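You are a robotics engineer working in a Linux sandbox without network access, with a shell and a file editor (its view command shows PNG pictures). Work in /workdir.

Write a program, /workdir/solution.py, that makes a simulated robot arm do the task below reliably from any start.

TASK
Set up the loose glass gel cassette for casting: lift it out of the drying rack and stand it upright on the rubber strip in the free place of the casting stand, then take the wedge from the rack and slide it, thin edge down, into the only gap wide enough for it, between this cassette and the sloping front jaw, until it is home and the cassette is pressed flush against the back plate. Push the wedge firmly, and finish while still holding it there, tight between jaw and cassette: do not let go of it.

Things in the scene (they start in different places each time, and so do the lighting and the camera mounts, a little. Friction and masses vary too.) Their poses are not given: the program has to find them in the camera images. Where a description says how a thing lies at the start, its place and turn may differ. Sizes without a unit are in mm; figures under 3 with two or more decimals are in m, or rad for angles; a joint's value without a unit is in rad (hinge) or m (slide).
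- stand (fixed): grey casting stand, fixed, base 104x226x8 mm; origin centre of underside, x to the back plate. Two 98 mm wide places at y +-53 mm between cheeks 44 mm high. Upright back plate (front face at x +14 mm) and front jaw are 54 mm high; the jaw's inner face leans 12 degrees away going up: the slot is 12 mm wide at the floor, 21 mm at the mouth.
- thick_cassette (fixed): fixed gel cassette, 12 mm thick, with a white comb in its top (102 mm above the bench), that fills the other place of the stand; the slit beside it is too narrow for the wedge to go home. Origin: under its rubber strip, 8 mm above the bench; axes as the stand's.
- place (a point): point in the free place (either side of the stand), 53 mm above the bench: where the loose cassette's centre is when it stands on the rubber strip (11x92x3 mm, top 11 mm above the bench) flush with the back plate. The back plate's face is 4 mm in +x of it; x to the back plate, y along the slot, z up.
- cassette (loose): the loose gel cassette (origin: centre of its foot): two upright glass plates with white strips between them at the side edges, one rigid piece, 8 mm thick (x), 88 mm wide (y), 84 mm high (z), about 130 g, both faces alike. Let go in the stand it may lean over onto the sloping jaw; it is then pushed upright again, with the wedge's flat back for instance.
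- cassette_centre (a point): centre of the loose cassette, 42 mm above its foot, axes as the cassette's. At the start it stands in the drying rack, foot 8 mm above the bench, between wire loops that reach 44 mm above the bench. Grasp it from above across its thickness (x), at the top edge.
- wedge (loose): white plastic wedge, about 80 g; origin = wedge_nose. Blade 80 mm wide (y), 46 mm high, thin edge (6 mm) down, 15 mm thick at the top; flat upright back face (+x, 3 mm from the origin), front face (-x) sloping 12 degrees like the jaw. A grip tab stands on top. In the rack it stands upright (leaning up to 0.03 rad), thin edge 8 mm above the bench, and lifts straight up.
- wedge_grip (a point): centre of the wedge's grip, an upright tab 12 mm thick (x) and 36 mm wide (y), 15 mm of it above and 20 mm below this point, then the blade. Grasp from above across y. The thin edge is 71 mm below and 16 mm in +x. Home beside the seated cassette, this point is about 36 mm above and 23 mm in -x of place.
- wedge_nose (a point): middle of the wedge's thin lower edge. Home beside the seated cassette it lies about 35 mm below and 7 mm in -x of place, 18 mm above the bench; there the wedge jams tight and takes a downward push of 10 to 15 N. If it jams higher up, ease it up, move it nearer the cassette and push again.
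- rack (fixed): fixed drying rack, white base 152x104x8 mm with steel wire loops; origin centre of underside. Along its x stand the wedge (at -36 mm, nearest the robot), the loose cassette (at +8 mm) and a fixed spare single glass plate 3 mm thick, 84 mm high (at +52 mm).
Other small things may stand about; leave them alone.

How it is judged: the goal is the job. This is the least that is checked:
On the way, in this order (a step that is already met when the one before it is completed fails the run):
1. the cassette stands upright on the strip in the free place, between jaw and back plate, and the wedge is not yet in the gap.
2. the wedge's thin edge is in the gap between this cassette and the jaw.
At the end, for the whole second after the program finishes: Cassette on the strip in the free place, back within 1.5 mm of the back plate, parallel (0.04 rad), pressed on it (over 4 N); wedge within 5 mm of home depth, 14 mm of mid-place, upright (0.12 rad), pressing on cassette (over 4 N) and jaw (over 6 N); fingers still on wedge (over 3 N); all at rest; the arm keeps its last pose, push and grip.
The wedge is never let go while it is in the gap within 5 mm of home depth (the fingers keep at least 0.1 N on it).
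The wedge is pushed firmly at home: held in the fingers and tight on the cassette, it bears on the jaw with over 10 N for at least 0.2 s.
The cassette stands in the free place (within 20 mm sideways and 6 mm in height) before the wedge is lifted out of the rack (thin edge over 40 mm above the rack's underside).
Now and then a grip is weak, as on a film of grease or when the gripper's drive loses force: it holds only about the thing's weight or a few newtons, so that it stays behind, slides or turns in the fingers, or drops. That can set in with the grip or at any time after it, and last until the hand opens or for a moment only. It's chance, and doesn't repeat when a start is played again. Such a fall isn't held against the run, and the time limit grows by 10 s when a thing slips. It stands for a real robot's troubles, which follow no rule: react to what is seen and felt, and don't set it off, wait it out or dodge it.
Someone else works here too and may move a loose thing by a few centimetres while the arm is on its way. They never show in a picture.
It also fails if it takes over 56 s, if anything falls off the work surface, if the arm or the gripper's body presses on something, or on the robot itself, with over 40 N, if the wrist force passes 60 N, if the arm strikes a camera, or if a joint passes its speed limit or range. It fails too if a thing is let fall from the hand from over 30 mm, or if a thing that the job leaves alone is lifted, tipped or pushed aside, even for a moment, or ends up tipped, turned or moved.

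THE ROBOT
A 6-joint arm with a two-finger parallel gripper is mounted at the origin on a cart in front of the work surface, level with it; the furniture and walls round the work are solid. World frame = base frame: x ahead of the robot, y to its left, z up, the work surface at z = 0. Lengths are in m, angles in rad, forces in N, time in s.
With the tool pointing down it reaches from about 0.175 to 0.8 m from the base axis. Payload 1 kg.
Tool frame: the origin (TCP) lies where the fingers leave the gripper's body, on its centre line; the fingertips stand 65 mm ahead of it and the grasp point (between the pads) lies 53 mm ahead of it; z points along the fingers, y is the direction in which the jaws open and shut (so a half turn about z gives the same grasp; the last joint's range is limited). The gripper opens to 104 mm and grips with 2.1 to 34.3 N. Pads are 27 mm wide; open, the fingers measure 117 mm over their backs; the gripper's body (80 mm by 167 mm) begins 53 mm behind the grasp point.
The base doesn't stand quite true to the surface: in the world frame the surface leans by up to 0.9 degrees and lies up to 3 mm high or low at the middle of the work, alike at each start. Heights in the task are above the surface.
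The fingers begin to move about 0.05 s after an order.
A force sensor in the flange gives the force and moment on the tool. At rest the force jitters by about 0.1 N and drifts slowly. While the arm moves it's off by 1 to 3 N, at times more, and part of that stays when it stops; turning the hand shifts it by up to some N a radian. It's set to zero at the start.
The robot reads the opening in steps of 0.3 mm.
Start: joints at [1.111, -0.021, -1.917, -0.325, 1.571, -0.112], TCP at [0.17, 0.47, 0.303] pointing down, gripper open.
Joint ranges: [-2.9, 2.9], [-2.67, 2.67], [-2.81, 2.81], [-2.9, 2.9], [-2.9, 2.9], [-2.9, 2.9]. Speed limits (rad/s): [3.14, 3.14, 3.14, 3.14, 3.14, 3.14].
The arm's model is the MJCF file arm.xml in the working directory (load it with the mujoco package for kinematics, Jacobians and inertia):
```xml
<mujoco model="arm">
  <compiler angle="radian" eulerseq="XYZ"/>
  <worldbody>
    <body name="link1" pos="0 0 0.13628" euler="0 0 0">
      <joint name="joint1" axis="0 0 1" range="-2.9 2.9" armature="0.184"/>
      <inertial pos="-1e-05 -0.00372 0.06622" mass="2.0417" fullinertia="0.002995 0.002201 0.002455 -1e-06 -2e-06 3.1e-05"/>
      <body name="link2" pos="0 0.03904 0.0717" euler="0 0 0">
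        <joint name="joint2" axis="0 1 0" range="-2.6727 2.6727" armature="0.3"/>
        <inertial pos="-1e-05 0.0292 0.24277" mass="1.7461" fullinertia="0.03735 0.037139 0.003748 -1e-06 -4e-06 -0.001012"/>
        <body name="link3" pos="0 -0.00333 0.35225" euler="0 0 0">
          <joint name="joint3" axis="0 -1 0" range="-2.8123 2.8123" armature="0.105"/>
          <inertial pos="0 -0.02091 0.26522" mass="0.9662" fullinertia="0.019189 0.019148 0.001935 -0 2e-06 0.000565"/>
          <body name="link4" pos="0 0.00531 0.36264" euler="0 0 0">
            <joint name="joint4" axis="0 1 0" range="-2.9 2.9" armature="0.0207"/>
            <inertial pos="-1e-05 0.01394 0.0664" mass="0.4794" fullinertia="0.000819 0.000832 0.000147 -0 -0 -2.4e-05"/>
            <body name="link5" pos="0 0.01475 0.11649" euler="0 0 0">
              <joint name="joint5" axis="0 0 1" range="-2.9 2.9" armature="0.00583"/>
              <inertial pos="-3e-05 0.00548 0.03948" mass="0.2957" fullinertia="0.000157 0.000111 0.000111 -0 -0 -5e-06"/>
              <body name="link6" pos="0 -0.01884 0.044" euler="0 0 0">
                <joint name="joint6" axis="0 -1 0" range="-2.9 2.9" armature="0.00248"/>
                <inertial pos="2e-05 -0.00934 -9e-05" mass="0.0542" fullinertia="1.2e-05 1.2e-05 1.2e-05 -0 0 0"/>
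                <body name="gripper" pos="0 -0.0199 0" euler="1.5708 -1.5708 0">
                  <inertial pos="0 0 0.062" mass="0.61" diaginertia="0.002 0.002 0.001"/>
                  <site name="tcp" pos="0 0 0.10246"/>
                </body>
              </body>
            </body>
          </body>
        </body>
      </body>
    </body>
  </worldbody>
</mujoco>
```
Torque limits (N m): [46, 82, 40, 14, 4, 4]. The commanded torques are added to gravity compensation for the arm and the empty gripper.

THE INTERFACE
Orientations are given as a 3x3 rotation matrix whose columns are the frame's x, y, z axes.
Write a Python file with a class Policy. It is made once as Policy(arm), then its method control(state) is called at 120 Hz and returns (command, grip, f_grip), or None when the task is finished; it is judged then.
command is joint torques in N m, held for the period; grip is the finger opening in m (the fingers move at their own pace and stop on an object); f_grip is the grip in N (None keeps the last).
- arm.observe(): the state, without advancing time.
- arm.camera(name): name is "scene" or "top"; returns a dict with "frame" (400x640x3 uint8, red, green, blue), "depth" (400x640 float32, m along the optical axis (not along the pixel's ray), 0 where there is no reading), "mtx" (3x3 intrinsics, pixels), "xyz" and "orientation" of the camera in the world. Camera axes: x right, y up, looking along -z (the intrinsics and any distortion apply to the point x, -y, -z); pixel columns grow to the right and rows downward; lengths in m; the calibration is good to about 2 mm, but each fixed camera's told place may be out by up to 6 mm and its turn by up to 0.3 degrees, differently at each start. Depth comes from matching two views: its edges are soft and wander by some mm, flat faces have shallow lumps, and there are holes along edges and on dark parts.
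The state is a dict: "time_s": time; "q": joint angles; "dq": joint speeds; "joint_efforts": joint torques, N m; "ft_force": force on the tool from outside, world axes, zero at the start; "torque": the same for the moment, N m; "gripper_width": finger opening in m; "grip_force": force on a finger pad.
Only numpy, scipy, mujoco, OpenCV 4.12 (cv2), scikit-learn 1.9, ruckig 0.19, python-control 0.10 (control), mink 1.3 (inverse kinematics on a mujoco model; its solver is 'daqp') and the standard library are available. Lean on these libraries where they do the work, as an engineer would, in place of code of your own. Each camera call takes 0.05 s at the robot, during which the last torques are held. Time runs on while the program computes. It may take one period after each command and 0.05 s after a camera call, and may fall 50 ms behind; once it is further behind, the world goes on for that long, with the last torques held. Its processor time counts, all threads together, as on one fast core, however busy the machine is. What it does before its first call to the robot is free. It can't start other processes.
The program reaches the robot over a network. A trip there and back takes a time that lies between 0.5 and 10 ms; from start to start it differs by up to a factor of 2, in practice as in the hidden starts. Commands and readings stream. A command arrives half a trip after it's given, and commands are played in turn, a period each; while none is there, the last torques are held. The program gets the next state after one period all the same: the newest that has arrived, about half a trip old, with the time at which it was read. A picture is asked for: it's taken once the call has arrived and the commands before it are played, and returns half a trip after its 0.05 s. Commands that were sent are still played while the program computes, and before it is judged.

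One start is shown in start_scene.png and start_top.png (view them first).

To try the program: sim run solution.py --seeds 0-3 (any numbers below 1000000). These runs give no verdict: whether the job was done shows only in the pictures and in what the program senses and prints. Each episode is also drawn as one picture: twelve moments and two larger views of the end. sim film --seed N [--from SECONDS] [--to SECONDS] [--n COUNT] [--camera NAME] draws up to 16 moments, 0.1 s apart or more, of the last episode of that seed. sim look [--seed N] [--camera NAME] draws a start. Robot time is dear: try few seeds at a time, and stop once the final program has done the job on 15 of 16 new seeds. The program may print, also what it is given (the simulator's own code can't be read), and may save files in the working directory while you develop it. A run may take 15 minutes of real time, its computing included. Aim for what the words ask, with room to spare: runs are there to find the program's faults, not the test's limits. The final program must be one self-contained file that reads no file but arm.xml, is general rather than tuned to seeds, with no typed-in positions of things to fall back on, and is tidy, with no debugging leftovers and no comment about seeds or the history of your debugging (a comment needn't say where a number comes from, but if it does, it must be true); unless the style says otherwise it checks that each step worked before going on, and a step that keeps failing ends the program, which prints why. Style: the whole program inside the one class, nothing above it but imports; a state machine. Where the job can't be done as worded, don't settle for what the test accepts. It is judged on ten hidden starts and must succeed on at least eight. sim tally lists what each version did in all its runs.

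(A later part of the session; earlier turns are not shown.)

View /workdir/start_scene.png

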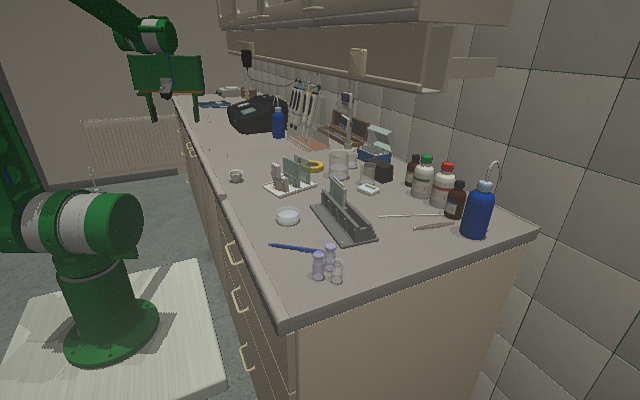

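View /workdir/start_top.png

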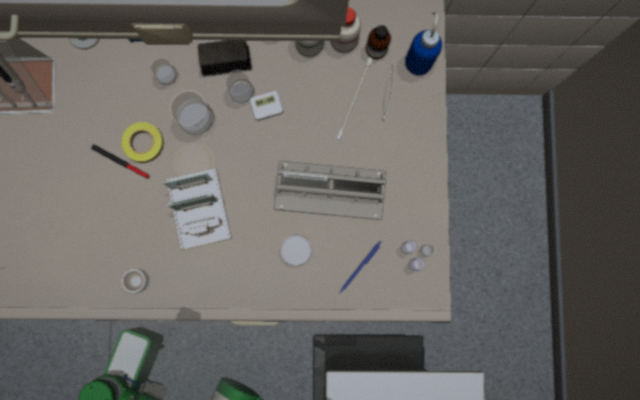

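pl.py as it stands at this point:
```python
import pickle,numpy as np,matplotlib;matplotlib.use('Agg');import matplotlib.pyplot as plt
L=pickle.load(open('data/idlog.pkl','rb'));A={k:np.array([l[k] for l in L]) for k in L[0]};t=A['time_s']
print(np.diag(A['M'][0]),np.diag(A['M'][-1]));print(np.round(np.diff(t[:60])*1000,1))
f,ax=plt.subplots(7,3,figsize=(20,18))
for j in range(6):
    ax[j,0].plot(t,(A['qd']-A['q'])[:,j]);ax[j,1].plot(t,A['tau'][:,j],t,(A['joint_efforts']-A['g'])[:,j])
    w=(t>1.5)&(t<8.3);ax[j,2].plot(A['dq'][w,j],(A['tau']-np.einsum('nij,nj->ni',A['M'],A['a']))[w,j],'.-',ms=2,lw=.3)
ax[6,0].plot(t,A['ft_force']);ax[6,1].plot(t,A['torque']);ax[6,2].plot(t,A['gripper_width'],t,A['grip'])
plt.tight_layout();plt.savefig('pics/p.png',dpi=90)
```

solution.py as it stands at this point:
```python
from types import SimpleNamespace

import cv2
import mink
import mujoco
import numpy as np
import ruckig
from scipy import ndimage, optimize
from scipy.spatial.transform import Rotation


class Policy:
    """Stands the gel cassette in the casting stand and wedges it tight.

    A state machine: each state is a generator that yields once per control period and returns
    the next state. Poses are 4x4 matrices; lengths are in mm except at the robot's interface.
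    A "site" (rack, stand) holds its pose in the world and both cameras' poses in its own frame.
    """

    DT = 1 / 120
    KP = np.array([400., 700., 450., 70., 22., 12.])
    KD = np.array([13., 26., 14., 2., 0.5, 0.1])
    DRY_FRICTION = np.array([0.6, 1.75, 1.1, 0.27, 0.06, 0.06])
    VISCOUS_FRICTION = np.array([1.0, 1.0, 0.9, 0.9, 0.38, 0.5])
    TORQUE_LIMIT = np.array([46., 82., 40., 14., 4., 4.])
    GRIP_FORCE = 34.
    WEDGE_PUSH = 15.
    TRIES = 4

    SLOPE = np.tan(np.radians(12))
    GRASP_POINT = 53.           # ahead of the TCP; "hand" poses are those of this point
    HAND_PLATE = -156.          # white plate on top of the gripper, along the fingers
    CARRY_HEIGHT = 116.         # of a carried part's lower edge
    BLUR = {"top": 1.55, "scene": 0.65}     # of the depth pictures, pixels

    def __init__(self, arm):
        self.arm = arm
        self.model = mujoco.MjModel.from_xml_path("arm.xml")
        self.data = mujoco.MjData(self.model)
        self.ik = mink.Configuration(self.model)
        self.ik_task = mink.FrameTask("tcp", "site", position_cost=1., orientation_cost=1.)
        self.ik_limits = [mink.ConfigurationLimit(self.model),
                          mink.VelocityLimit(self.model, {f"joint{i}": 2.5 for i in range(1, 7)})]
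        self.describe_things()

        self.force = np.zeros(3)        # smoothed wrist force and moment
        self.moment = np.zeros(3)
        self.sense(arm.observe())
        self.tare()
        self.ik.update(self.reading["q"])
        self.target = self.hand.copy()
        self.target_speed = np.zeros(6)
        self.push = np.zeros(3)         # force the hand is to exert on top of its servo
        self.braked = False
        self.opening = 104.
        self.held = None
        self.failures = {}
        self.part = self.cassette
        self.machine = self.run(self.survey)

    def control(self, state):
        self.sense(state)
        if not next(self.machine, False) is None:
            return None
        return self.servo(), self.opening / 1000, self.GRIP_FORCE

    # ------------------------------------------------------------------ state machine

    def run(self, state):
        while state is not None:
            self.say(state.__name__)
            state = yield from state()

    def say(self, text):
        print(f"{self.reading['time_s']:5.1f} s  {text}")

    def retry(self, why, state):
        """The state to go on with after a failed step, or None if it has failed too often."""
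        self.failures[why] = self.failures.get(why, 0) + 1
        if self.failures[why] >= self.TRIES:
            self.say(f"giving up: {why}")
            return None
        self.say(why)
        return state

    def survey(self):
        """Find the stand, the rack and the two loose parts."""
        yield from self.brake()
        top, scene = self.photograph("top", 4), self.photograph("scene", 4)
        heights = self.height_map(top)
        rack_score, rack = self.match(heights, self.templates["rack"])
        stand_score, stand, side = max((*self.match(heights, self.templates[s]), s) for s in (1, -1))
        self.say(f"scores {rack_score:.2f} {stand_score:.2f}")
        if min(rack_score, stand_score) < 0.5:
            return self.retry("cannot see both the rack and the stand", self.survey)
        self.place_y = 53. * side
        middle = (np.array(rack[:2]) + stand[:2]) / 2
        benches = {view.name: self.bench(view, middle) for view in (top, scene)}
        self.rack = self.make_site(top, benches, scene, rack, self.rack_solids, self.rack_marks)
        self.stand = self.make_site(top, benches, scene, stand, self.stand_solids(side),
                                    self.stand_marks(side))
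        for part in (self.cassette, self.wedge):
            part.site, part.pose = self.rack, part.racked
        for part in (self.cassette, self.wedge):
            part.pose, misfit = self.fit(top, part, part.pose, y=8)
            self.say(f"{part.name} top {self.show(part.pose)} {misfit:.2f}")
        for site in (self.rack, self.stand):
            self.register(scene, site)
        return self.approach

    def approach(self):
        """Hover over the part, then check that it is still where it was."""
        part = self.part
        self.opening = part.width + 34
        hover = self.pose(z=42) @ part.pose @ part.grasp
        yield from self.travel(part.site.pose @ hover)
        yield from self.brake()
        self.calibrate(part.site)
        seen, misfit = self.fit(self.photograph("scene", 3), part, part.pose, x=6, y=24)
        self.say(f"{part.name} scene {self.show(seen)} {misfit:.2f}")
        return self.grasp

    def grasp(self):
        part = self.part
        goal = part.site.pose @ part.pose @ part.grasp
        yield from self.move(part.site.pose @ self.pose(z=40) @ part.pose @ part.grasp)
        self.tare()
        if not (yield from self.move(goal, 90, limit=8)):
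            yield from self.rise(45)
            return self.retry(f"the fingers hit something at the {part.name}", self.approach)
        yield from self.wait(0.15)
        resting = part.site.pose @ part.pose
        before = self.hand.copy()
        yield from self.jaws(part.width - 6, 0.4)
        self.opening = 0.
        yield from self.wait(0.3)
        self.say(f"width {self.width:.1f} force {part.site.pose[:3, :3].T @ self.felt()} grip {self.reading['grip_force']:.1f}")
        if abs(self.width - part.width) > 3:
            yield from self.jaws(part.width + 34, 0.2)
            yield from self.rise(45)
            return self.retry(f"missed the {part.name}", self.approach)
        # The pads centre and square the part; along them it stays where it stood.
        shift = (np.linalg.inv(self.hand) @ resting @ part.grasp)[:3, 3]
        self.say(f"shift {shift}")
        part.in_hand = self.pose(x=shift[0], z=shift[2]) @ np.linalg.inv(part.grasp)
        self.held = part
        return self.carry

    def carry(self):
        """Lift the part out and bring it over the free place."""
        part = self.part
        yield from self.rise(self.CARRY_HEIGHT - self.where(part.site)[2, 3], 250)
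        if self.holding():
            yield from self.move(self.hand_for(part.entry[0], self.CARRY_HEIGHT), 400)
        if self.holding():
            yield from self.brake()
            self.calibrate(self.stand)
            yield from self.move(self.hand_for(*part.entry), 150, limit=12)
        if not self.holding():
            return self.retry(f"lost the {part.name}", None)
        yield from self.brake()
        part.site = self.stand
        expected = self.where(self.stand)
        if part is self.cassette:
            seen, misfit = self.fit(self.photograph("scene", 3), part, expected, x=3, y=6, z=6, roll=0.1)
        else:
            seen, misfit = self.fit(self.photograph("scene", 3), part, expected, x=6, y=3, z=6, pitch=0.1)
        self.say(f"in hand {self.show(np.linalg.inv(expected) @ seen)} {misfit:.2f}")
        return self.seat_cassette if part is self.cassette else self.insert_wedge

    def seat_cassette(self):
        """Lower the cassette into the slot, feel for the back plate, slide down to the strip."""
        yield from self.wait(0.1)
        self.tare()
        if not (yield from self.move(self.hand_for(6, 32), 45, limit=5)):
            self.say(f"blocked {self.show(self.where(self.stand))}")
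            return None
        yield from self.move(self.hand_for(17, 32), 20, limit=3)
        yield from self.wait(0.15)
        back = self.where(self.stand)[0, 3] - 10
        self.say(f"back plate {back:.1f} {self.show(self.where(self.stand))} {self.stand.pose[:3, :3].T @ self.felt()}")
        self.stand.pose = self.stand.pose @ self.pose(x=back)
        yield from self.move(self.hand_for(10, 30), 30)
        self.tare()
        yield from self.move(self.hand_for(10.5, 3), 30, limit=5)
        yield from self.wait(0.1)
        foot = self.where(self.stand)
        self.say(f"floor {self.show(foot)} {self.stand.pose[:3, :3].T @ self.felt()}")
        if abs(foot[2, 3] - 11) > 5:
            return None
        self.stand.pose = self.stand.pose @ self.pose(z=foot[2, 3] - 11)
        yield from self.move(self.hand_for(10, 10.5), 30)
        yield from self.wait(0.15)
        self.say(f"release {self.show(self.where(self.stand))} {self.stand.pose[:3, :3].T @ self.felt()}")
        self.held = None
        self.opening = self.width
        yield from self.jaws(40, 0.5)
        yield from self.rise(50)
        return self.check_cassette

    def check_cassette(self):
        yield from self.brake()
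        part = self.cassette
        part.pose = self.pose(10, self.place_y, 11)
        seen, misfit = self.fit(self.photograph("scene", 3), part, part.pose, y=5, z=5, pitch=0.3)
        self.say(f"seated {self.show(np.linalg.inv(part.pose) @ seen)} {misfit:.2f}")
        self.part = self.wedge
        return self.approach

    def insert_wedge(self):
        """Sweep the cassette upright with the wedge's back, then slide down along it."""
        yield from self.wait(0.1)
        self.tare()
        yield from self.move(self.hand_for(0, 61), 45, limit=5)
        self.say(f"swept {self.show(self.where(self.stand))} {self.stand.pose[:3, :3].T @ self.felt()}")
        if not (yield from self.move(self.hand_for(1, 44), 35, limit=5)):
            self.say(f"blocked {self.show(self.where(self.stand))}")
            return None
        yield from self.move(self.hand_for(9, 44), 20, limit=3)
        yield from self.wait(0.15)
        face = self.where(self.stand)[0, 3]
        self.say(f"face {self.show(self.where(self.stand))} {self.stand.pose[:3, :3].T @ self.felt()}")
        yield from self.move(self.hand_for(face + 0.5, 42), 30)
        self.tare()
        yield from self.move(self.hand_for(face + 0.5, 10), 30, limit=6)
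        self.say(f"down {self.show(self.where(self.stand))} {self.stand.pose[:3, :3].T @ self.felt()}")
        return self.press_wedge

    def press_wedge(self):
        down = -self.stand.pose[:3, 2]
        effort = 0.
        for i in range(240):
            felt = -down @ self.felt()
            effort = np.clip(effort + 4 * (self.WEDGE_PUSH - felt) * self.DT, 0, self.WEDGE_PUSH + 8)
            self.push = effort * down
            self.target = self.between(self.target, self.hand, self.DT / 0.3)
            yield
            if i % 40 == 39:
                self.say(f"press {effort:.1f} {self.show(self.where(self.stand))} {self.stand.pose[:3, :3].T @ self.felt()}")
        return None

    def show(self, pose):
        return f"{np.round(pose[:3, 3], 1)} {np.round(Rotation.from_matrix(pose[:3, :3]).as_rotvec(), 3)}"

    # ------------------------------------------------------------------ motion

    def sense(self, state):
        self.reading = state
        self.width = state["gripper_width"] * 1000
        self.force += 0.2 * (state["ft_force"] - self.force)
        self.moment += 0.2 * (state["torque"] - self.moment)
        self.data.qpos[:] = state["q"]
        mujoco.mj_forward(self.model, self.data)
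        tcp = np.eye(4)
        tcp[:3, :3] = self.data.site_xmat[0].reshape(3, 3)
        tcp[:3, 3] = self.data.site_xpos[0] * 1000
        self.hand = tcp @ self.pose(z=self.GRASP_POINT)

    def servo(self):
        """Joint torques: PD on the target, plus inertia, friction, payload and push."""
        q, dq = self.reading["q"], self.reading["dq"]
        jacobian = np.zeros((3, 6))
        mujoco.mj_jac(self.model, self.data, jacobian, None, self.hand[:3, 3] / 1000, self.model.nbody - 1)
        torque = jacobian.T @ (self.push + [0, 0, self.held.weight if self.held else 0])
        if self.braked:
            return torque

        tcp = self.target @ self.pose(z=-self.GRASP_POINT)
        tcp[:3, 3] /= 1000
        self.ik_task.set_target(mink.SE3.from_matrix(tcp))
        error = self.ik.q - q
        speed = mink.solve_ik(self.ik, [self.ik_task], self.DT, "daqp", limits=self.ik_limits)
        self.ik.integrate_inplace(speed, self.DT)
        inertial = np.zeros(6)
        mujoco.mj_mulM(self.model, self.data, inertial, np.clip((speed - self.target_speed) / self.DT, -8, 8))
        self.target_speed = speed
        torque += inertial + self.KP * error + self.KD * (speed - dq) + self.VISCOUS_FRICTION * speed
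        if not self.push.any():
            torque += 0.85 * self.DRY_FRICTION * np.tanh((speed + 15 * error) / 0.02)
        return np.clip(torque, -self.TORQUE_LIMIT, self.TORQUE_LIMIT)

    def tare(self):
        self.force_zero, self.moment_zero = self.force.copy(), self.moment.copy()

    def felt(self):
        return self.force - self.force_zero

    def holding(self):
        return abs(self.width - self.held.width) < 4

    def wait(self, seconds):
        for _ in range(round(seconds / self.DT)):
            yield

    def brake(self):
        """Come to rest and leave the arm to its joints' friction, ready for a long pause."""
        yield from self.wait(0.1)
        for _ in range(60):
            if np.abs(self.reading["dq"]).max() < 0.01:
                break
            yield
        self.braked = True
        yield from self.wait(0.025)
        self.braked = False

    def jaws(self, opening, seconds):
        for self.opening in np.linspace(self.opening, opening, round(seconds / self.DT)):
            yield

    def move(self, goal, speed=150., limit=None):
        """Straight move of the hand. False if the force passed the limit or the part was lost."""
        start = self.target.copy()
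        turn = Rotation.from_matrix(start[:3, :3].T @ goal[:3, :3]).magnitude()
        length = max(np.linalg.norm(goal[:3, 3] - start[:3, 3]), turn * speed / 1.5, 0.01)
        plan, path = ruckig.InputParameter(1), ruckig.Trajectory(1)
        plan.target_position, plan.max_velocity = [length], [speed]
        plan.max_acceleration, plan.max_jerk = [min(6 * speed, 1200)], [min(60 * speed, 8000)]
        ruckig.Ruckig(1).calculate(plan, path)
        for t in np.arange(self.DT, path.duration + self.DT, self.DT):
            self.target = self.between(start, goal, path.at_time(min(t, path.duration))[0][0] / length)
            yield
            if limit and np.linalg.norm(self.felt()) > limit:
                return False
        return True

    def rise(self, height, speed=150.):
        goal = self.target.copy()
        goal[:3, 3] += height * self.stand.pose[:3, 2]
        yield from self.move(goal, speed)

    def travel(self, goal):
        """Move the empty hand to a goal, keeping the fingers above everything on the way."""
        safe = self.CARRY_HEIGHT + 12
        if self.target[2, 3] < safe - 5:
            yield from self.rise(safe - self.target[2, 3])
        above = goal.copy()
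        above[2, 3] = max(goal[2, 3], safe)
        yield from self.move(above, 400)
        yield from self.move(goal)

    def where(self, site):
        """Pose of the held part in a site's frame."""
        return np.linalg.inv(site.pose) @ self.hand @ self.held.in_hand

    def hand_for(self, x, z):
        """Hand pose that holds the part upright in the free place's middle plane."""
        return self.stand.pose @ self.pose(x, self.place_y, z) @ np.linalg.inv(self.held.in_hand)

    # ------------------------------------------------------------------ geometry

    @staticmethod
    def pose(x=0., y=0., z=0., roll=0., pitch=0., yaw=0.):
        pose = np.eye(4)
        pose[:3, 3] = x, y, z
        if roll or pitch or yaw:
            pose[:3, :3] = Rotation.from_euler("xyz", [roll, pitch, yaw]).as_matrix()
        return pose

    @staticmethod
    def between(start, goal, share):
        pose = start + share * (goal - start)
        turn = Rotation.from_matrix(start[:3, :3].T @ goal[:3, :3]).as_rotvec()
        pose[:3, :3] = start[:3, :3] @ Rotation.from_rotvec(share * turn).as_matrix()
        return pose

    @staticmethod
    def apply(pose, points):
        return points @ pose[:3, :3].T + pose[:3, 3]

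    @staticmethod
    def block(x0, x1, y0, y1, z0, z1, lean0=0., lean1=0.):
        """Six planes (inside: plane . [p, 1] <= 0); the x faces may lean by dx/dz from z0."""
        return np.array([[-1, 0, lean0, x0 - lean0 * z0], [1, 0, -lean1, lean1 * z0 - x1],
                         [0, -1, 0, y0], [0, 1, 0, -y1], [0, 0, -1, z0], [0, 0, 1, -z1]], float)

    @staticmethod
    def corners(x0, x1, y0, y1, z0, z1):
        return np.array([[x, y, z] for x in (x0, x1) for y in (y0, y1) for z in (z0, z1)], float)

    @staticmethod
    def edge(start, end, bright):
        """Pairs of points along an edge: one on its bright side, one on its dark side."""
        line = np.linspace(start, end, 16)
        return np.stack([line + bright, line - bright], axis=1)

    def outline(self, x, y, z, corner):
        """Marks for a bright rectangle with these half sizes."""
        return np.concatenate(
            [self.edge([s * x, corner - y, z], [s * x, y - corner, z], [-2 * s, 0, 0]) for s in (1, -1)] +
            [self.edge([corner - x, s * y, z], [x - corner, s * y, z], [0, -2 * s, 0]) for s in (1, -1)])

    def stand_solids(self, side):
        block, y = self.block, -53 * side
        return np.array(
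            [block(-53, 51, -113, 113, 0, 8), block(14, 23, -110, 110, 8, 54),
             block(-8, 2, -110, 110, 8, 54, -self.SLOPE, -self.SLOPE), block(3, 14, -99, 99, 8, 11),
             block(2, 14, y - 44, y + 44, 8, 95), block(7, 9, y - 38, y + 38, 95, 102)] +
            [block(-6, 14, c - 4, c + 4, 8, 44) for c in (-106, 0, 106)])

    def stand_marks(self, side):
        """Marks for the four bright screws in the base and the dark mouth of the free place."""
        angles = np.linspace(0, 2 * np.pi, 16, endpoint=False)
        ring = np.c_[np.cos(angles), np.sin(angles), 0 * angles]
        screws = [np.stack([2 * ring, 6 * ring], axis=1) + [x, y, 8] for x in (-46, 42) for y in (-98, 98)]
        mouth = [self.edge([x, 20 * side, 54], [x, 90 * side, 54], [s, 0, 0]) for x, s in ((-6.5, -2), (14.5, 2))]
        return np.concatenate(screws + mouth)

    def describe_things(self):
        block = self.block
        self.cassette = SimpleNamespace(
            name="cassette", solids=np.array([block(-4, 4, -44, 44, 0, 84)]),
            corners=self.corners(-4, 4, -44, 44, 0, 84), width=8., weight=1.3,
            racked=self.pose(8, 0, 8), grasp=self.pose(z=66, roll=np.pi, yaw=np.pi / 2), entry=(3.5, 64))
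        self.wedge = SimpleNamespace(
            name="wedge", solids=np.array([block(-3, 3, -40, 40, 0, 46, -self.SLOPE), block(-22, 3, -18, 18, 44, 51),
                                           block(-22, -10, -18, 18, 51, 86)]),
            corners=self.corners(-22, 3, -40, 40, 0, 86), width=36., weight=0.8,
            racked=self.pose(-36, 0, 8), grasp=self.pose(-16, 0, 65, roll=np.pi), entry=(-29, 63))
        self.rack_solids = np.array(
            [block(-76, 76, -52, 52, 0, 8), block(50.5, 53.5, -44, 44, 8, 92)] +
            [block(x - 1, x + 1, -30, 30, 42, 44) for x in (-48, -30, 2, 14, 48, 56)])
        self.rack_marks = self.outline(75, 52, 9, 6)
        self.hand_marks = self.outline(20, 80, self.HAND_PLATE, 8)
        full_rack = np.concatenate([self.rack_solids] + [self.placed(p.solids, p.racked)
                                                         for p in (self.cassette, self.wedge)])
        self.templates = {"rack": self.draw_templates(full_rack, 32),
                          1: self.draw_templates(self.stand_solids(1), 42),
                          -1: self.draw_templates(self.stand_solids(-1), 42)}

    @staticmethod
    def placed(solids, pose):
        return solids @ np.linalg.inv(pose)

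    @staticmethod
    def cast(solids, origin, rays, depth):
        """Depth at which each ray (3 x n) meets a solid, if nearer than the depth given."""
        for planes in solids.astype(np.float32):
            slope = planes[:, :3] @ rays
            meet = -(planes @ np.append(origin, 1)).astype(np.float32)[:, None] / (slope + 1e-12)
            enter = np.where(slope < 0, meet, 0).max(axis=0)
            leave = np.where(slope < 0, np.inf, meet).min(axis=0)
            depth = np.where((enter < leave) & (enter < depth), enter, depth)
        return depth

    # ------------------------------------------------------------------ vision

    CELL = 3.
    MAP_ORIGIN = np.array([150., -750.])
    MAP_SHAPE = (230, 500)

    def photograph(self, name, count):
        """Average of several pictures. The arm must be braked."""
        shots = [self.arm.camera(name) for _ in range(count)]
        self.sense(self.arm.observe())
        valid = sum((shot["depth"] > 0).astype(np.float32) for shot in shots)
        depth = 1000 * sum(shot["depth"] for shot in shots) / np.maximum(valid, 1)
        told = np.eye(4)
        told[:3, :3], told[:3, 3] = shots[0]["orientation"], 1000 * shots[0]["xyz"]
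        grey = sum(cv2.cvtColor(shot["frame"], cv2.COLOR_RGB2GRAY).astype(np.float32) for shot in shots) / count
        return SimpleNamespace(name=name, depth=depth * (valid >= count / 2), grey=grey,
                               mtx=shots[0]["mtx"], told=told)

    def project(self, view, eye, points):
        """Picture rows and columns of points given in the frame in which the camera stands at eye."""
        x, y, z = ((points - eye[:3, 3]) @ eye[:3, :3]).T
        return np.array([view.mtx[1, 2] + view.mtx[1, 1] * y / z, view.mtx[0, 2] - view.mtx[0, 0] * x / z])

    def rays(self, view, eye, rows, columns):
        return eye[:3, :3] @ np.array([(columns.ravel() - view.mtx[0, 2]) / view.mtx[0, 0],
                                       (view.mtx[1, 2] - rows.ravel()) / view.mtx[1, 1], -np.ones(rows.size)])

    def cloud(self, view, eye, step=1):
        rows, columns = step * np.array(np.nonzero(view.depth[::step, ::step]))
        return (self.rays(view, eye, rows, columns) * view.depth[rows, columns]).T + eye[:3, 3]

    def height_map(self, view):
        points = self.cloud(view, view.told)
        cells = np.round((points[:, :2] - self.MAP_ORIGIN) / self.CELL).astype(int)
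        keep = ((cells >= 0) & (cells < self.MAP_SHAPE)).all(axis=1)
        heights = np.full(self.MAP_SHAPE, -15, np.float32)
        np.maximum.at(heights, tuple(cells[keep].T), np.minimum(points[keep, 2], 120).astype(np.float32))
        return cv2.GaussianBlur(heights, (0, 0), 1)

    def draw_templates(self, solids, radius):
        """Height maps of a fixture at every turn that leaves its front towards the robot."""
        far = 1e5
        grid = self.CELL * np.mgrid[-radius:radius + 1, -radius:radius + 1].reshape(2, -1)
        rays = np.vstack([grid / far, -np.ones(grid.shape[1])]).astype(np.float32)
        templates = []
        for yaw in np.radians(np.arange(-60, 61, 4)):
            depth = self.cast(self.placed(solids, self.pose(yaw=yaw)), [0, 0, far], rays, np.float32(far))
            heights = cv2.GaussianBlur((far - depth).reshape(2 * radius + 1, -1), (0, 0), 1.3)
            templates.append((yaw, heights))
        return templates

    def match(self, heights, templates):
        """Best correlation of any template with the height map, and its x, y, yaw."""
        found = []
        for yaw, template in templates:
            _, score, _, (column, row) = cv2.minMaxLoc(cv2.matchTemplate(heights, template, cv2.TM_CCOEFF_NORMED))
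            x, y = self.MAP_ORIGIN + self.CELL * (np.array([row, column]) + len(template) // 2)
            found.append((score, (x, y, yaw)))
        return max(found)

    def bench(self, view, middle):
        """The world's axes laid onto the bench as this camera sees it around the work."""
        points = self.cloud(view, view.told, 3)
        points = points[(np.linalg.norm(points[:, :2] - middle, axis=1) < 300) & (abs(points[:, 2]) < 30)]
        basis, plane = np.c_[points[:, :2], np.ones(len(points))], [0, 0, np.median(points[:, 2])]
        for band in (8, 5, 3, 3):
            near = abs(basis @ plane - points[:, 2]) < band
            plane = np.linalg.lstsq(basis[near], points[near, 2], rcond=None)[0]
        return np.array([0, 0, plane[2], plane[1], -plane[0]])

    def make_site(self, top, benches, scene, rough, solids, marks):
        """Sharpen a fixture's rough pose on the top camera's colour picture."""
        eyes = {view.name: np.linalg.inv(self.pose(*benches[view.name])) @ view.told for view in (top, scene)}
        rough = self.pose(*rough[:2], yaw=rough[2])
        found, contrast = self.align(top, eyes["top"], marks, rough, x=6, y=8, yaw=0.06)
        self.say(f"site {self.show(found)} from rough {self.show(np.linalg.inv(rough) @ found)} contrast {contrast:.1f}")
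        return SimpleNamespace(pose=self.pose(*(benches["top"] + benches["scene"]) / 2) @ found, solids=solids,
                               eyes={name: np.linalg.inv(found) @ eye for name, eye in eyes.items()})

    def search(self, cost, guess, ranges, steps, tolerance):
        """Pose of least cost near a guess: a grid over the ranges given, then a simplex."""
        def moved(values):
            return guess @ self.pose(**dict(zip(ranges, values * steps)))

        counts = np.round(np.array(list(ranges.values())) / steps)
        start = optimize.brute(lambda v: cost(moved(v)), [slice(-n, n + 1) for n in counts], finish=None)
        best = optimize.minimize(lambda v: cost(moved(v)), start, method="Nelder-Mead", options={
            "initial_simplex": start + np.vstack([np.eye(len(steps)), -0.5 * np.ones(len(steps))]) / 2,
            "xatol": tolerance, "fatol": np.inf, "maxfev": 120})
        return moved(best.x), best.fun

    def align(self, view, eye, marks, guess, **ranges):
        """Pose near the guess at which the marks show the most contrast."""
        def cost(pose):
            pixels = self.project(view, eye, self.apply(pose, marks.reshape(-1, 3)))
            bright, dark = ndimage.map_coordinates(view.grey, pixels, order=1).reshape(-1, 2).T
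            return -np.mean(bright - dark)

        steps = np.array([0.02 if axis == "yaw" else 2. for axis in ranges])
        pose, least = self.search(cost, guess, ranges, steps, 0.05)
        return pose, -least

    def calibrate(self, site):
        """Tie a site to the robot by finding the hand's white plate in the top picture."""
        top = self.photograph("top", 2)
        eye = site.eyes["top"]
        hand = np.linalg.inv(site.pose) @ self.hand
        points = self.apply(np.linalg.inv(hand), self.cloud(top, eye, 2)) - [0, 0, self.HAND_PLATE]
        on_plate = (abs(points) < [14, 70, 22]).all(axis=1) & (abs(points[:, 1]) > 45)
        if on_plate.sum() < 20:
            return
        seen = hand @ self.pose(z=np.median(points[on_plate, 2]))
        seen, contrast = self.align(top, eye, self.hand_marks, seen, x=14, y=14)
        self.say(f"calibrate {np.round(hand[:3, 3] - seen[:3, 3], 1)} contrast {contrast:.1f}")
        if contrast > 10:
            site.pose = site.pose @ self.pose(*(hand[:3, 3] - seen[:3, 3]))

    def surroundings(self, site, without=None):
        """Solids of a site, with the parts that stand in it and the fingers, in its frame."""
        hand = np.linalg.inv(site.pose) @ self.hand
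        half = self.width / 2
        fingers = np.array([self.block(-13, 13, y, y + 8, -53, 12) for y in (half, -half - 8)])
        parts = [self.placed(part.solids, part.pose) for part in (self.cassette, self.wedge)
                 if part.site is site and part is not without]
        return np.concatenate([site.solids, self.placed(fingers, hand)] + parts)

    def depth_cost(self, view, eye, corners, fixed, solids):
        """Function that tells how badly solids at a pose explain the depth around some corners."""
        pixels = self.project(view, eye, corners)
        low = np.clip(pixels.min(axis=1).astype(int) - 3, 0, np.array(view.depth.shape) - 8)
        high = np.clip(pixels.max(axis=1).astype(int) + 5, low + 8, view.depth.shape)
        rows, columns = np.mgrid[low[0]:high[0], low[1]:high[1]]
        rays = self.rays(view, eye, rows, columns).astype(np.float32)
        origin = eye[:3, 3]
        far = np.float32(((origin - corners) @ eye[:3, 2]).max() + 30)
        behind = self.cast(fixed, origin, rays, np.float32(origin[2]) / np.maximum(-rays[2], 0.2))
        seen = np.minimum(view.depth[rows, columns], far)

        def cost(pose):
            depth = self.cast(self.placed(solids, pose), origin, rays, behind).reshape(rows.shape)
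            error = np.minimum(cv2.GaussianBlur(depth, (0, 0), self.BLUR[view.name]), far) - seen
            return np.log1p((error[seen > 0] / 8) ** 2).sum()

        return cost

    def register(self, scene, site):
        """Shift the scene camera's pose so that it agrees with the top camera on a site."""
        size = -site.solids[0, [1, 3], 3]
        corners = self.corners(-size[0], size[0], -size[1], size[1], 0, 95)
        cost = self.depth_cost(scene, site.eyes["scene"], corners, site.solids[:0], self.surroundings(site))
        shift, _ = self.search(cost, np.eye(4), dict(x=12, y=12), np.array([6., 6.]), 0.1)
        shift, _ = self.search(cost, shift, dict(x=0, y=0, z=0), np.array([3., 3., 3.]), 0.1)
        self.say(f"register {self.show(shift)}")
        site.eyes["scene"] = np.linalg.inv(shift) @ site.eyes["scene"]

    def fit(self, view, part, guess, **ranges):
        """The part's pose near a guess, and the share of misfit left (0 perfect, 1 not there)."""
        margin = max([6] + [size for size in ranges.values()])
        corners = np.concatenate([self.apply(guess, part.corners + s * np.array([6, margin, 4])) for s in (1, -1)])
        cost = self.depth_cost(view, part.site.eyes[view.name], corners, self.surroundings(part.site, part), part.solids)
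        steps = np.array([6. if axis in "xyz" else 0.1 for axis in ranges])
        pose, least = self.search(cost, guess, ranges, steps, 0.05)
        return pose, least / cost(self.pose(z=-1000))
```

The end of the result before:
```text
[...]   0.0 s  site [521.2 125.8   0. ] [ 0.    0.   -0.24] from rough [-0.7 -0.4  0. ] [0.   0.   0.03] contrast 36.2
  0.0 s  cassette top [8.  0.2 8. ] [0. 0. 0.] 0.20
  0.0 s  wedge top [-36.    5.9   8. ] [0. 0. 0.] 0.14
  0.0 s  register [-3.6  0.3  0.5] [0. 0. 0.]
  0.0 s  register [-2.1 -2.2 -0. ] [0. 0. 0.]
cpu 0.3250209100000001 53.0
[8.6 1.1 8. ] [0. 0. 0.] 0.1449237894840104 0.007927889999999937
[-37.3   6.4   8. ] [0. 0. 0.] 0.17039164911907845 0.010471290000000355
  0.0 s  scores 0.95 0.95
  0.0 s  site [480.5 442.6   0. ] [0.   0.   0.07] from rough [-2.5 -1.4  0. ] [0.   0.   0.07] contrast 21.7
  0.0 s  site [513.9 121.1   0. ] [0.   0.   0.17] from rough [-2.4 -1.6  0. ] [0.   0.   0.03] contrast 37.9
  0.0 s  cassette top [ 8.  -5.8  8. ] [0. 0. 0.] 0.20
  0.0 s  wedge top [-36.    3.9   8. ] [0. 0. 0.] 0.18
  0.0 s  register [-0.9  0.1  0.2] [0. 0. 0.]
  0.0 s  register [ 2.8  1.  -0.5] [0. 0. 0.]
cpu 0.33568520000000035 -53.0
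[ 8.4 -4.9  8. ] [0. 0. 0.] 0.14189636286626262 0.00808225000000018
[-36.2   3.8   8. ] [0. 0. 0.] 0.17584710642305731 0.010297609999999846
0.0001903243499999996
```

```bash
cd /workdir; sed -i 's/x=6, y=8, yaw=0.06/x=6, y=8, yaw=0.1/' solution.py; cat > go.sh <<'E'
cat solution.py devtail.py > dev.py; sim run dev.py --seeds $1
E
cat > pr.py <<'E'
import pickle,sys,numpy as np,matplotlib;matplotlib.use('Agg');import matplotlib.pyplot as plt
from scipy.spatial.transform import Rotation as Rot
r=pickle.load(open(f'runs/{sys.argv[1]}.pkl','rb'));A=r['log'];t=A['time_s'];w=(t>float(sys.argv[2]))&(t<float(sys.argv[3]));A={k:v[w] for k,v in A.items()};t=t[w]
S=r['snap']['stand'].pose;R=S[:3,:3]
f,ax=plt.subplots(7,1,figsize=(20,17),sharex=True)
ax[0].plot(t,(A['hand'][:,:3,3]-A['target'][:,:3,3])@R);ax[1].plot(t,Rot.from_matrix(A['hand'][:,:3,:3]@A['target'][:,:3,:3].transpose(0,2,1)).as_rotvec()@R)
ax[2].plot(t,A['hand'][:,2,3]-S[2,3]);ax[3].plot(t,A['ft_force']@R);ax[4].plot(t,A['torque']@R);ax[5].plot(t,A['gripper_width']*1000,t,A['grip_force']);ax[6].plot(t,A['qd']-A['q'])
for a,n in zip(ax,['pos err','rot err','z','F','M','grip','q err']):a.grid();a.set_ylabel(n)
for tt,m in r['msgs']:
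    if t[0]<tt<t[-1]:ax[2].text(tt,ax[2].get_ylim()[0],m[:14],rotation=90,fontsize=9)
plt.tight_layout();plt.savefig('pics/p.png',dpi=90)
E
sh go.sh 0
```

```text
seed 0: ran (6.88 s, 0.38 s of it while the program computed)
  peaks (forces smoothed over 0.04 s; joint_speed as a share of its limit): {'wrist_N': 1.59, 'joint_speed': 0.43}
  printed:
      0.0 s  survey
    key 352.3_221.5
      0.5 s  scores 0.96 0.94
      0.5 s  site [440.6 448.8   0. ] [0.   0.   0.21] from rough [-1.3 -4.1  0. ] [0. 0. 0.] contrast 45.7
      0.5 s  site [521.2 125.8   0. ] [ 0.    0.   -0.25] from rough [-2.8 -4.1  0. ] [0.   0.   0.03] contrast 36.2
      0.5 s  cassette top [8.  0.2 8. ] [0. 0. 0.] 0.17
      0.5 s  wedge top [-36.    5.9   8. ] [0. 0. 0.] 0.17
      0.5 s  register [-3.7  1.   0.6] [0. 0. 0.]
      0.5 s  register [-2.  -2.8 -0.1] [0. 0. 0.]
      0.5 s  approach
      2.8 s  calibrate [-4.1  1.6 -3.2] contrast 49.6
      2.9 s  cassette scene [8.6 0.8 8. ] [0. 0. 0.] 0.15
      2.9 s  grasp
      4.8 s  width 8.1 force [-0.33 -0.13 -0.03] grip 6.5
      4.8 s  shift [-0.16 -0.39  1.15]
      4.8 s  carry
      5.6 s  lost the cassette
seed 0 drawn, picture: /workdir/pics/film_8_0.png
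1 run
```

```bash
cd /workdir; python pr.py 352.3_221.5 0 20
```

View /workdir/pics/p.png

View /workdir/pics/film_8_0.png

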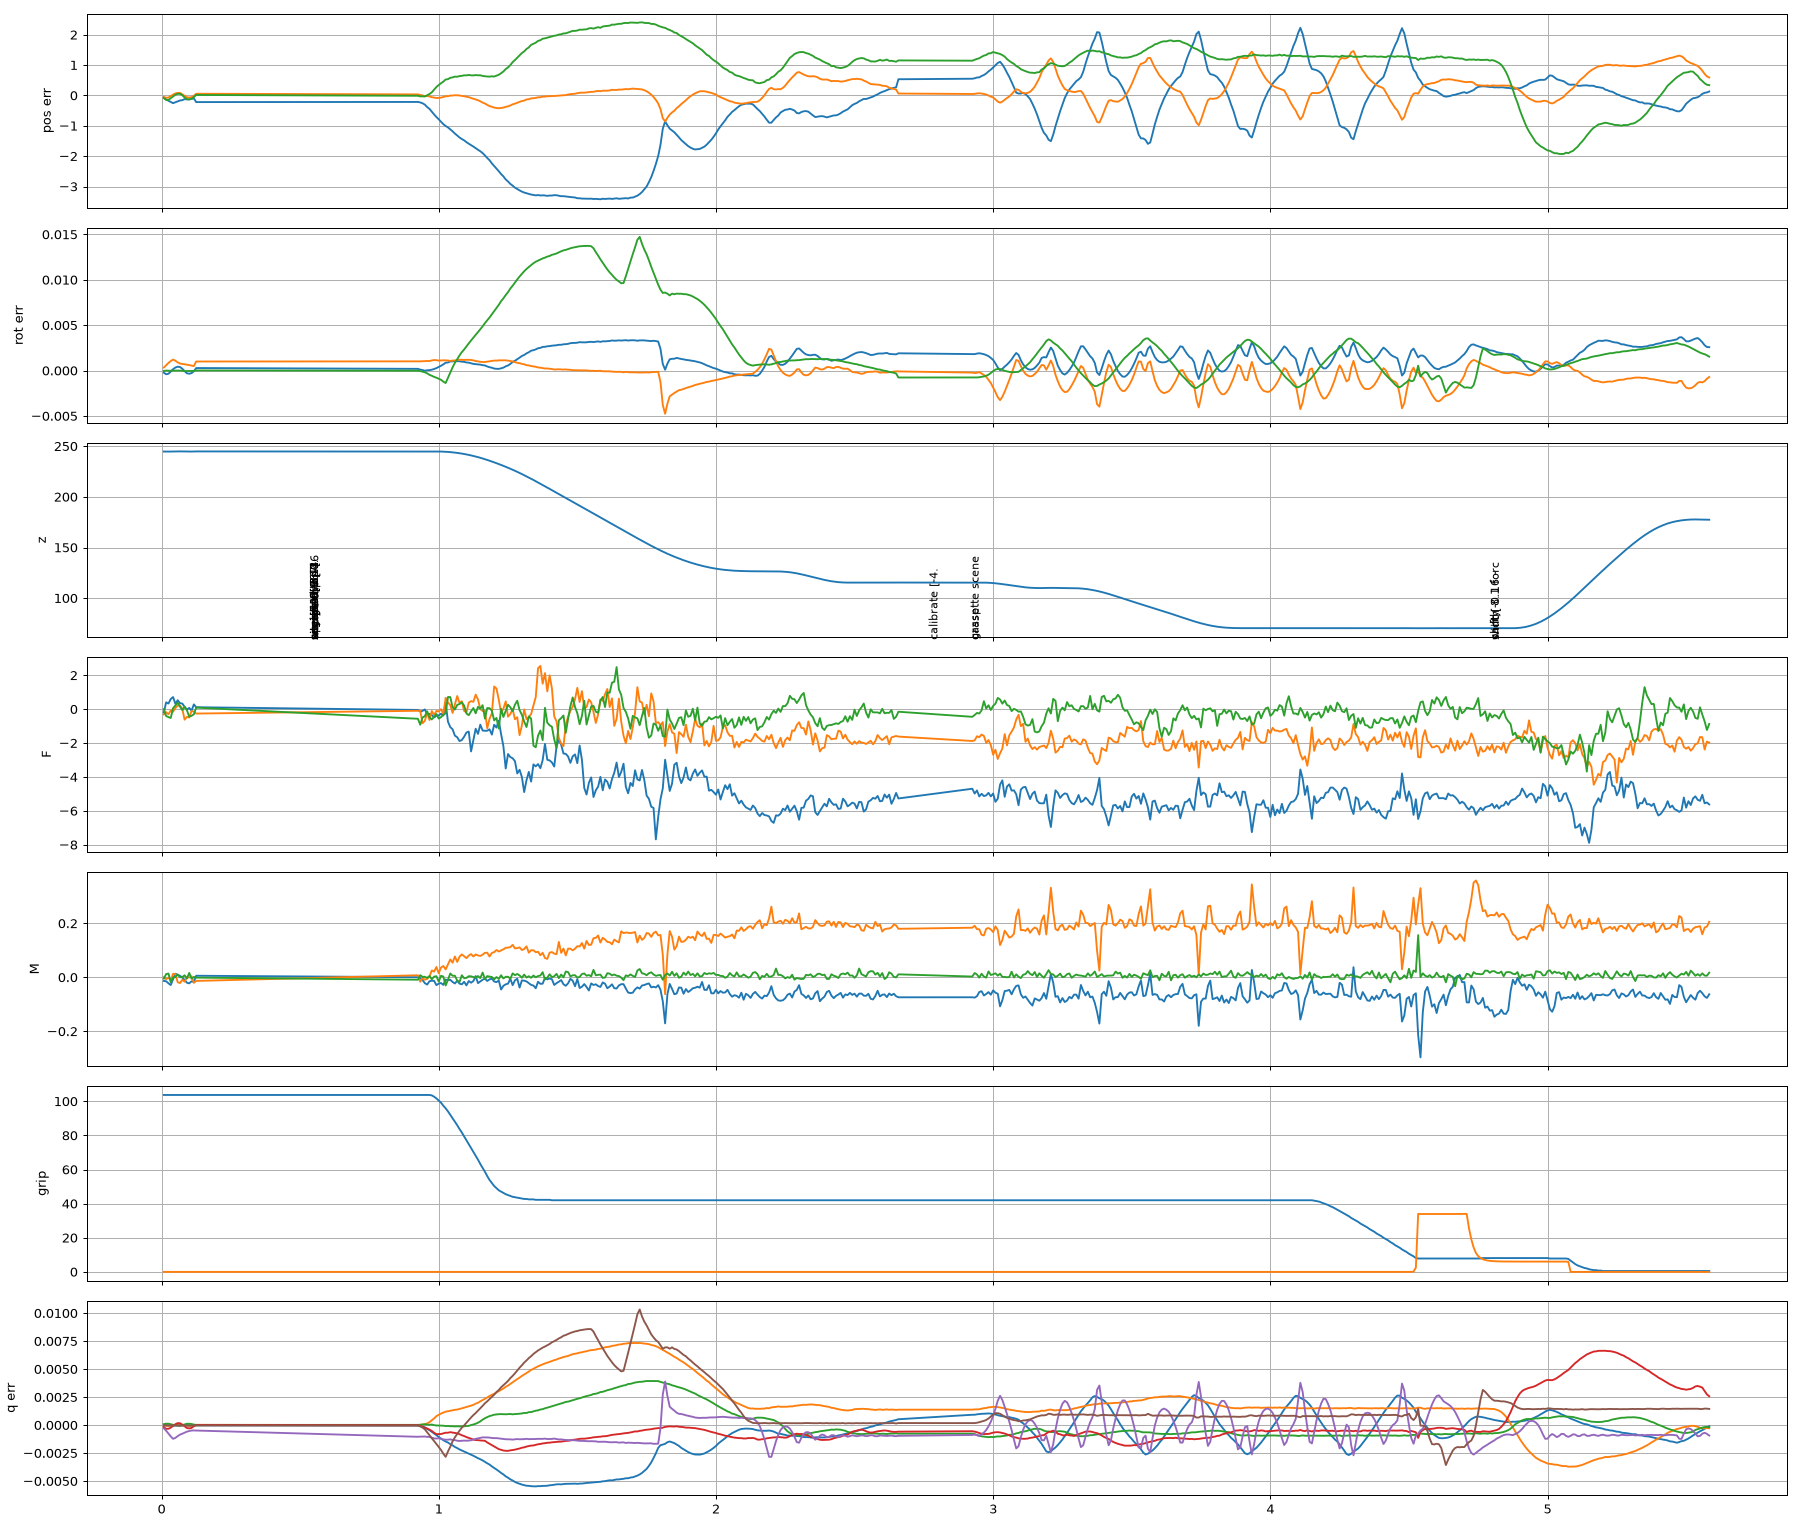

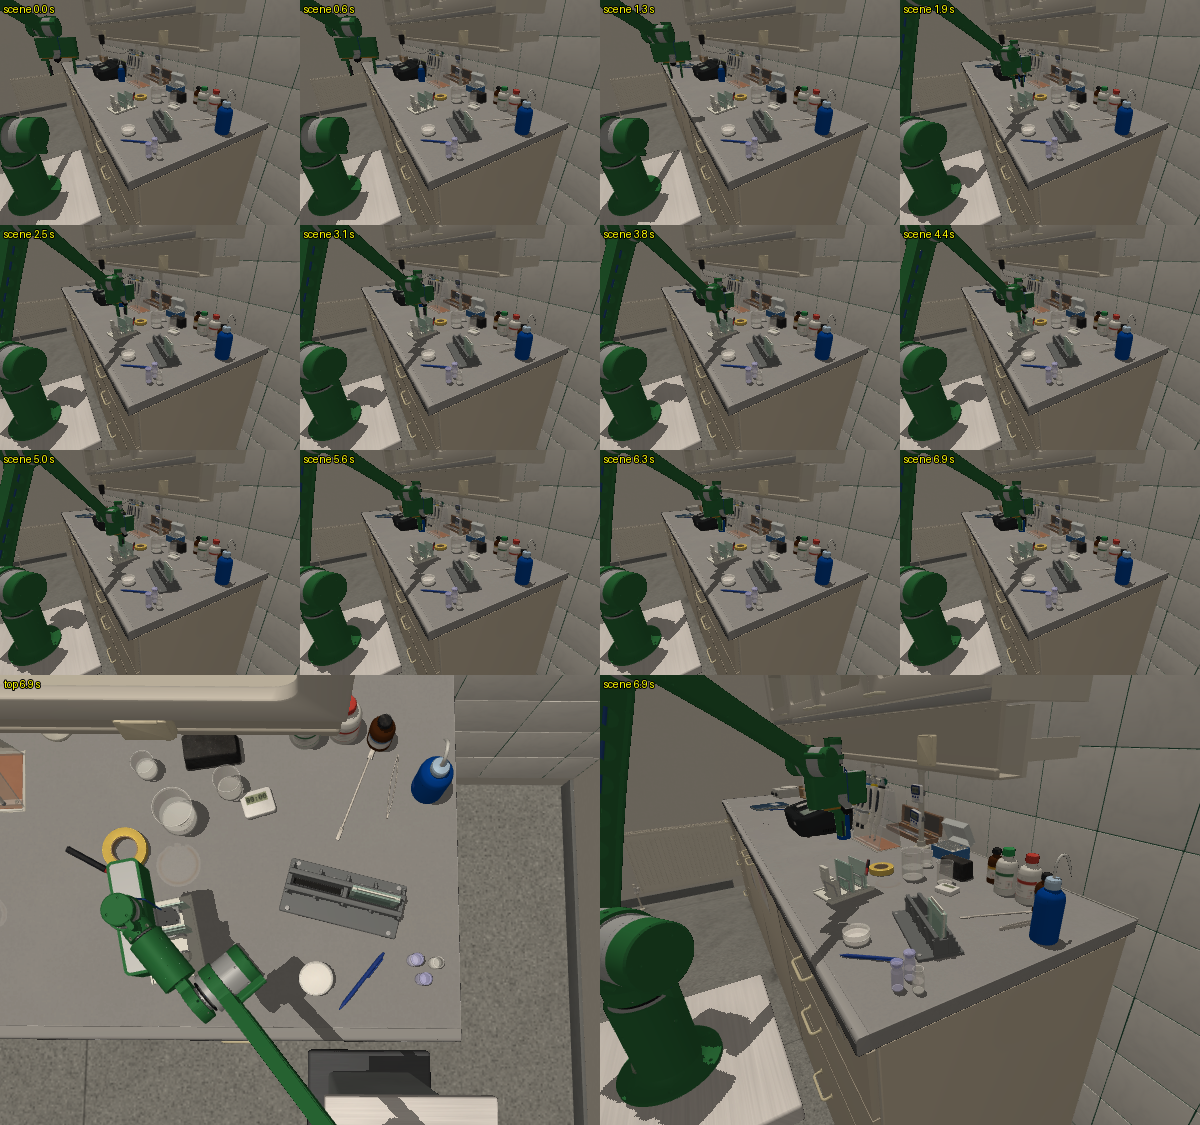

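```bash
cd /workdir; python - <<'E'
s=open('solution.py').read()
s=s.replace("""        error = self.ik.q - q
""","""        # Joint 1 hunts across its play if steered on the link's angle, so follow its motor's.
        self.motor1 += (dq[0] + 2 * (q[0] - self.motor1)) * self.DT
        self.motor1 = np.clip(self.motor1, q[0] - self.PLAY, q[0] + self.PLAY)
        error = self.ik.q - np.r_[self.motor1, q[1:]]
""")
s=s.replace("""        self.target = self.hand.copy()
        self.target_speed""","""        self.motor1 = self.reading["q"][0]
        self.target = self.hand.copy()
        self.target_speed""")
s=s.replace("    GRIP_FORCE = 34.\n","    PLAY = 0.0045\n    GRIP_FORCE = 34.\n")
s=s.replace("""        if abs(self.width - part.width) > 3:""","""        if abs(self.width - part.width) > 3 or self.reading["grip_force"] < 20:""")
s=s.replace("""            return self.retry(f"lost the {part.name}", None)""","""            self.held = None
            return self.retry(f"lost the {part.name}", self.approach)""")
open('solution.py','w').write(s)
E
sh go.sh 0-1
```

```text
seed 0: ran (26.94 s, 0.4 s of it while the program computed)
  peaks (forces smoothed over 0.04 s; joint_speed as a share of its limit): {'wrist_N': 14.68, 'joint_speed': 0.72}
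  printed:
      0.0 s  survey
    key 352.3_221.5
      0.5 s  scores 0.96 0.94
      0.5 s  site [440.6 448.8   0. ] [0.   0.   0.21] from rough [-1.3 -4.1  0. ] [0. 0. 0.] contrast 45.7
      0.5 s  site [521.2 125.8   0. ] [ 0.    0.   -0.25] from rough [-2.8 -4.1  0. ] [0.   0.   0.03] contrast 36.2
      0.5 s  cassette top [8.  0.2 8. ] [0. 0. 0.] 0.17
      0.5 s  wedge top [-36.    5.9   8. ] [0. 0. 0.] 0.17
      0.5 s  register [-3.7  1.   0.6] [0. 0. 0.]
      0.5 s  register [-2.  -2.8 -0.1] [0. 0. 0.]
      0.5 s  approach
      2.8 s  calibrate [-4.1  1.9 -3.8] contrast 49.6
      2.9 s  cassette scene [8.7 0.9 8. ] [0. 0. 0.] 0.15
      2.9 s  grasp
      4.8 s  width 7.8 force [-1.11  0.09  0.61] grip 33.9
      4.8 s  shift [ 0.17 -0.64  1.27]
      4.8 s  carry
      7.0 s  calibrate [-3.3 -0.4 -3.3] contrast 45.9
      8.0 s  in hand [-0.5  5.1  1.2] [ 0.05  0.   -0.  ] 0.24
      8.0 s  seat_cassette
      9.8 s  back plate 0.8 [10.8 55.8 30.8] [0.   0.01 0.  ] [-3.29 -1.46  0.12]
     11.1 s  floor [10.1 54.  11.1] [ 0. -0.  0.] [-1.33 -1.81  2.7 ]
     11.5 s  release [10. 54. 11.] [ 0. -0.  0.] [-1.85 -1.86  3.1 ]
     12.6 s  check_cassette
     12.9 s  seated [ 0.   2.4 -0.4] [0.   0.01 0.  ] 0.29
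     12.9 s  approach
     14.8 s  calibrate [-0.3 -0.2 -0.1] contrast 61.5
     15.0 s  wedge scene [-37.3   5.7   8. ] [0. 0. 0.] 0.22
     15.0 s  grasp
     16.7 s  width 35.7 force [ 0.44  0.3  -0.07] grip 34.0
     16.7 s  shift [-0.42  0.26  1.16]
     16.7 s  carry
     18.9 s  calibrate [-1.   0.   0.2] contrast 55.1
     19.8 s  in hand [-0.2  3.3 -0.2] [ 0.  0. -0.] 0.44
     19.8 s  insert_wedge
     20.9 s  swept [ 0.2 52.6 61.3] [-0. -0. -0.] [-0.44 -0.41 -0.03]
     22.3 s  face [ 4.  55.8 42.6] [ 0.    0.01 -0.  ] [-3.18 -0.68 -0.02]
     23.6 s  down [ 4.7 54.5 19.4] [ 0. -0. -0.] [-2.46 -1.15  5.53]
     23.6 s  press_wedge
     24.0 s  press 11.4 [ 4.5 54.5 19.3] [ 0.01  0.   -0.  ] [ 1.18  0.6  10.03]
     24.3 s  press 15.3 [ 4.5 54.6 19.3] [ 0.01  0.   -0.  ] [ 2.3   1.14 13.36]
     24.6 s  press 16.6 [ 4.5 54.5 19.2] [ 0.01  0.   -0.  ] [ 2.61  1.37 14.61]
     25.0 s  press 16.9 [ 4.5 54.6 19.2] [ 0.01  0.   -0.  ] [ 2.61  1.39 15.01]
     25.3 s  press 16.8 [ 4.5 54.6 19.2] [ 0.01  0.   -0.  ] [ 2.61  1.29 15.23]
     25.6 s  press 16.7 [ 4.4 54.6 19.2] [ 0.01  0.   -0.  ] [ 2.55  1.34 15.05]
seed 1: ran (27.03 s, 0.4 s of it while the program computed)
  peaks (forces smoothed over 0.04 s; joint_speed as a share of its limit): {'wrist_N': 15.03, 'joint_speed': 0.61}
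  printed:
      0.0 s  survey
    key 352.0_210.7
      0.5 s  scores 0.96 0.94
      0.5 s  site [507.7 440.    0. ] [ 0.    0.   -0.22] from rough [ 0.9 -0.9  0. ] [ 0.    0.   -0.01] contrast 27.1
      0.5 s  site [527.4 188.    0. ] [0.   0.   0.22] from rough [-0.8 -0.9  0. ] [0.   0.   0.01] contrast 29.1
      0.5 s  cassette top [8.  0.2 8. ] [0. 0. 0.] 0.40
      0.5 s  wedge top [-36.   -0.9   8. ] [0. 0. 0.] 0.19
      0.5 s  register [ 7.2 -7.   0.8] [0. 0. 0.]
      0.5 s  register [ 5.6 -8.6 -0.1] [0. 0. 0.]
      0.5 s  approach
      3.0 s  calibrate [ 5.7 -4.3  0.7] contrast 42.0
      3.1 s  cassette scene [8.8 2.1 8. ] [0. 0. 0.] 0.20
      3.1 s  grasp
      5.0 s  width 7.8 force [ 0.5  -0.79  0.28] grip 33.9
      5.0 s  shift [-1.06  0.55  1.39]
      5.0 s  carry
      7.0 s  calibrate [ 3.4 -7.3  2.3] contrast 19.8
      7.9 s  in hand [ 1.  -2.4  1. ] [-0.03  0.    0.  ] 0.09
      7.9 s  seat_cassette
      9.5 s  back plate -0.7 [ 9.3 53.6 31.2] [-0.  0. -0.] [-2.53  0.16 -0.53]
     10.8 s  floor [10.  53.4 10. ] [ 0.  0. -0.] [-3.96 -1.25  3.45]
     11.2 s  release [10.  53.4 11. ] [ 0.  0. -0.] [-2.91 -1.08  4.42]
     12.3 s  check_cassette
     12.6 s  seated [ 0.  -1.2 -0.8] [0. 0. 0.] 0.16
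     12.6 s  approach
     15.1 s  calibrate [ 0.6 -0.6  0.2] contrast 42.3
     15.2 s  wedge scene [-37.6   1.5   8. ] [0. 0. 0.] 0.35
     15.2 s  grasp
     17.0 s  width 35.7 force [-0.39 -0.33  0.33] grip 34.0
     17.0 s  shift [-1.01 -0.07  1.34]
     17.0 s  carry
     19.0 s  calibrate [0.2 0.6 0.2] contrast 52.5
     20.0 s  in hand [ 2.1  2.1 -0. ] [-0.   -0.08  0.  ] 0.22
     20.0 s  insert_wedge
     21.0 s  swept [ 0.  53.2 61.5] [-0. -0. -0.] [ 0.03 -0.25 -0.74]
     22.4 s  face [ 4.  54.7 41.6] [-0.    0.01 -0.  ] [-2.56 -0.68  0.07]
     23.7 s  down [ 5.3 54.2 19.4] [ 0. -0. -0.] [-2.96 -0.26  5.23]
     23.7 s  press_wedge
     24.1 s  press 11.9 [ 5.2 54.2 19.2] [ 0. -0. -0.] [1.85 0.23 9.81]
     24.4 s  press 15.9 [ 5.1 54.2 19.2] [ 0. -0. -0.] [ 3.1   0.45 13.38]
     24.7 s  press 17.3 [ 5.1 54.2 19.2] [ 0. -0. -0.] [ 3.31  0.59 14.59]
     25.1 s  press 17.8 [ 5.1 54.2 19. ] [ 0.  0. -0.] [ 3.4   0.4  14.51]
     25.4 s  press 17.9 [ 5.1 54.2 18.9] [ 0.  0. -0.] [ 4.    0.56 15.19]
     25.7 s  press 17.6 [ 5.1 54.2 18.9] [ 0.  0. -0.] [ 4.17  0.72 15.21]
seed 0 drawn, picture: /workdir/pics/film_10_0.png
seed 1 drawn, picture: /workdir/pics/film_10_1.png
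2 run
```

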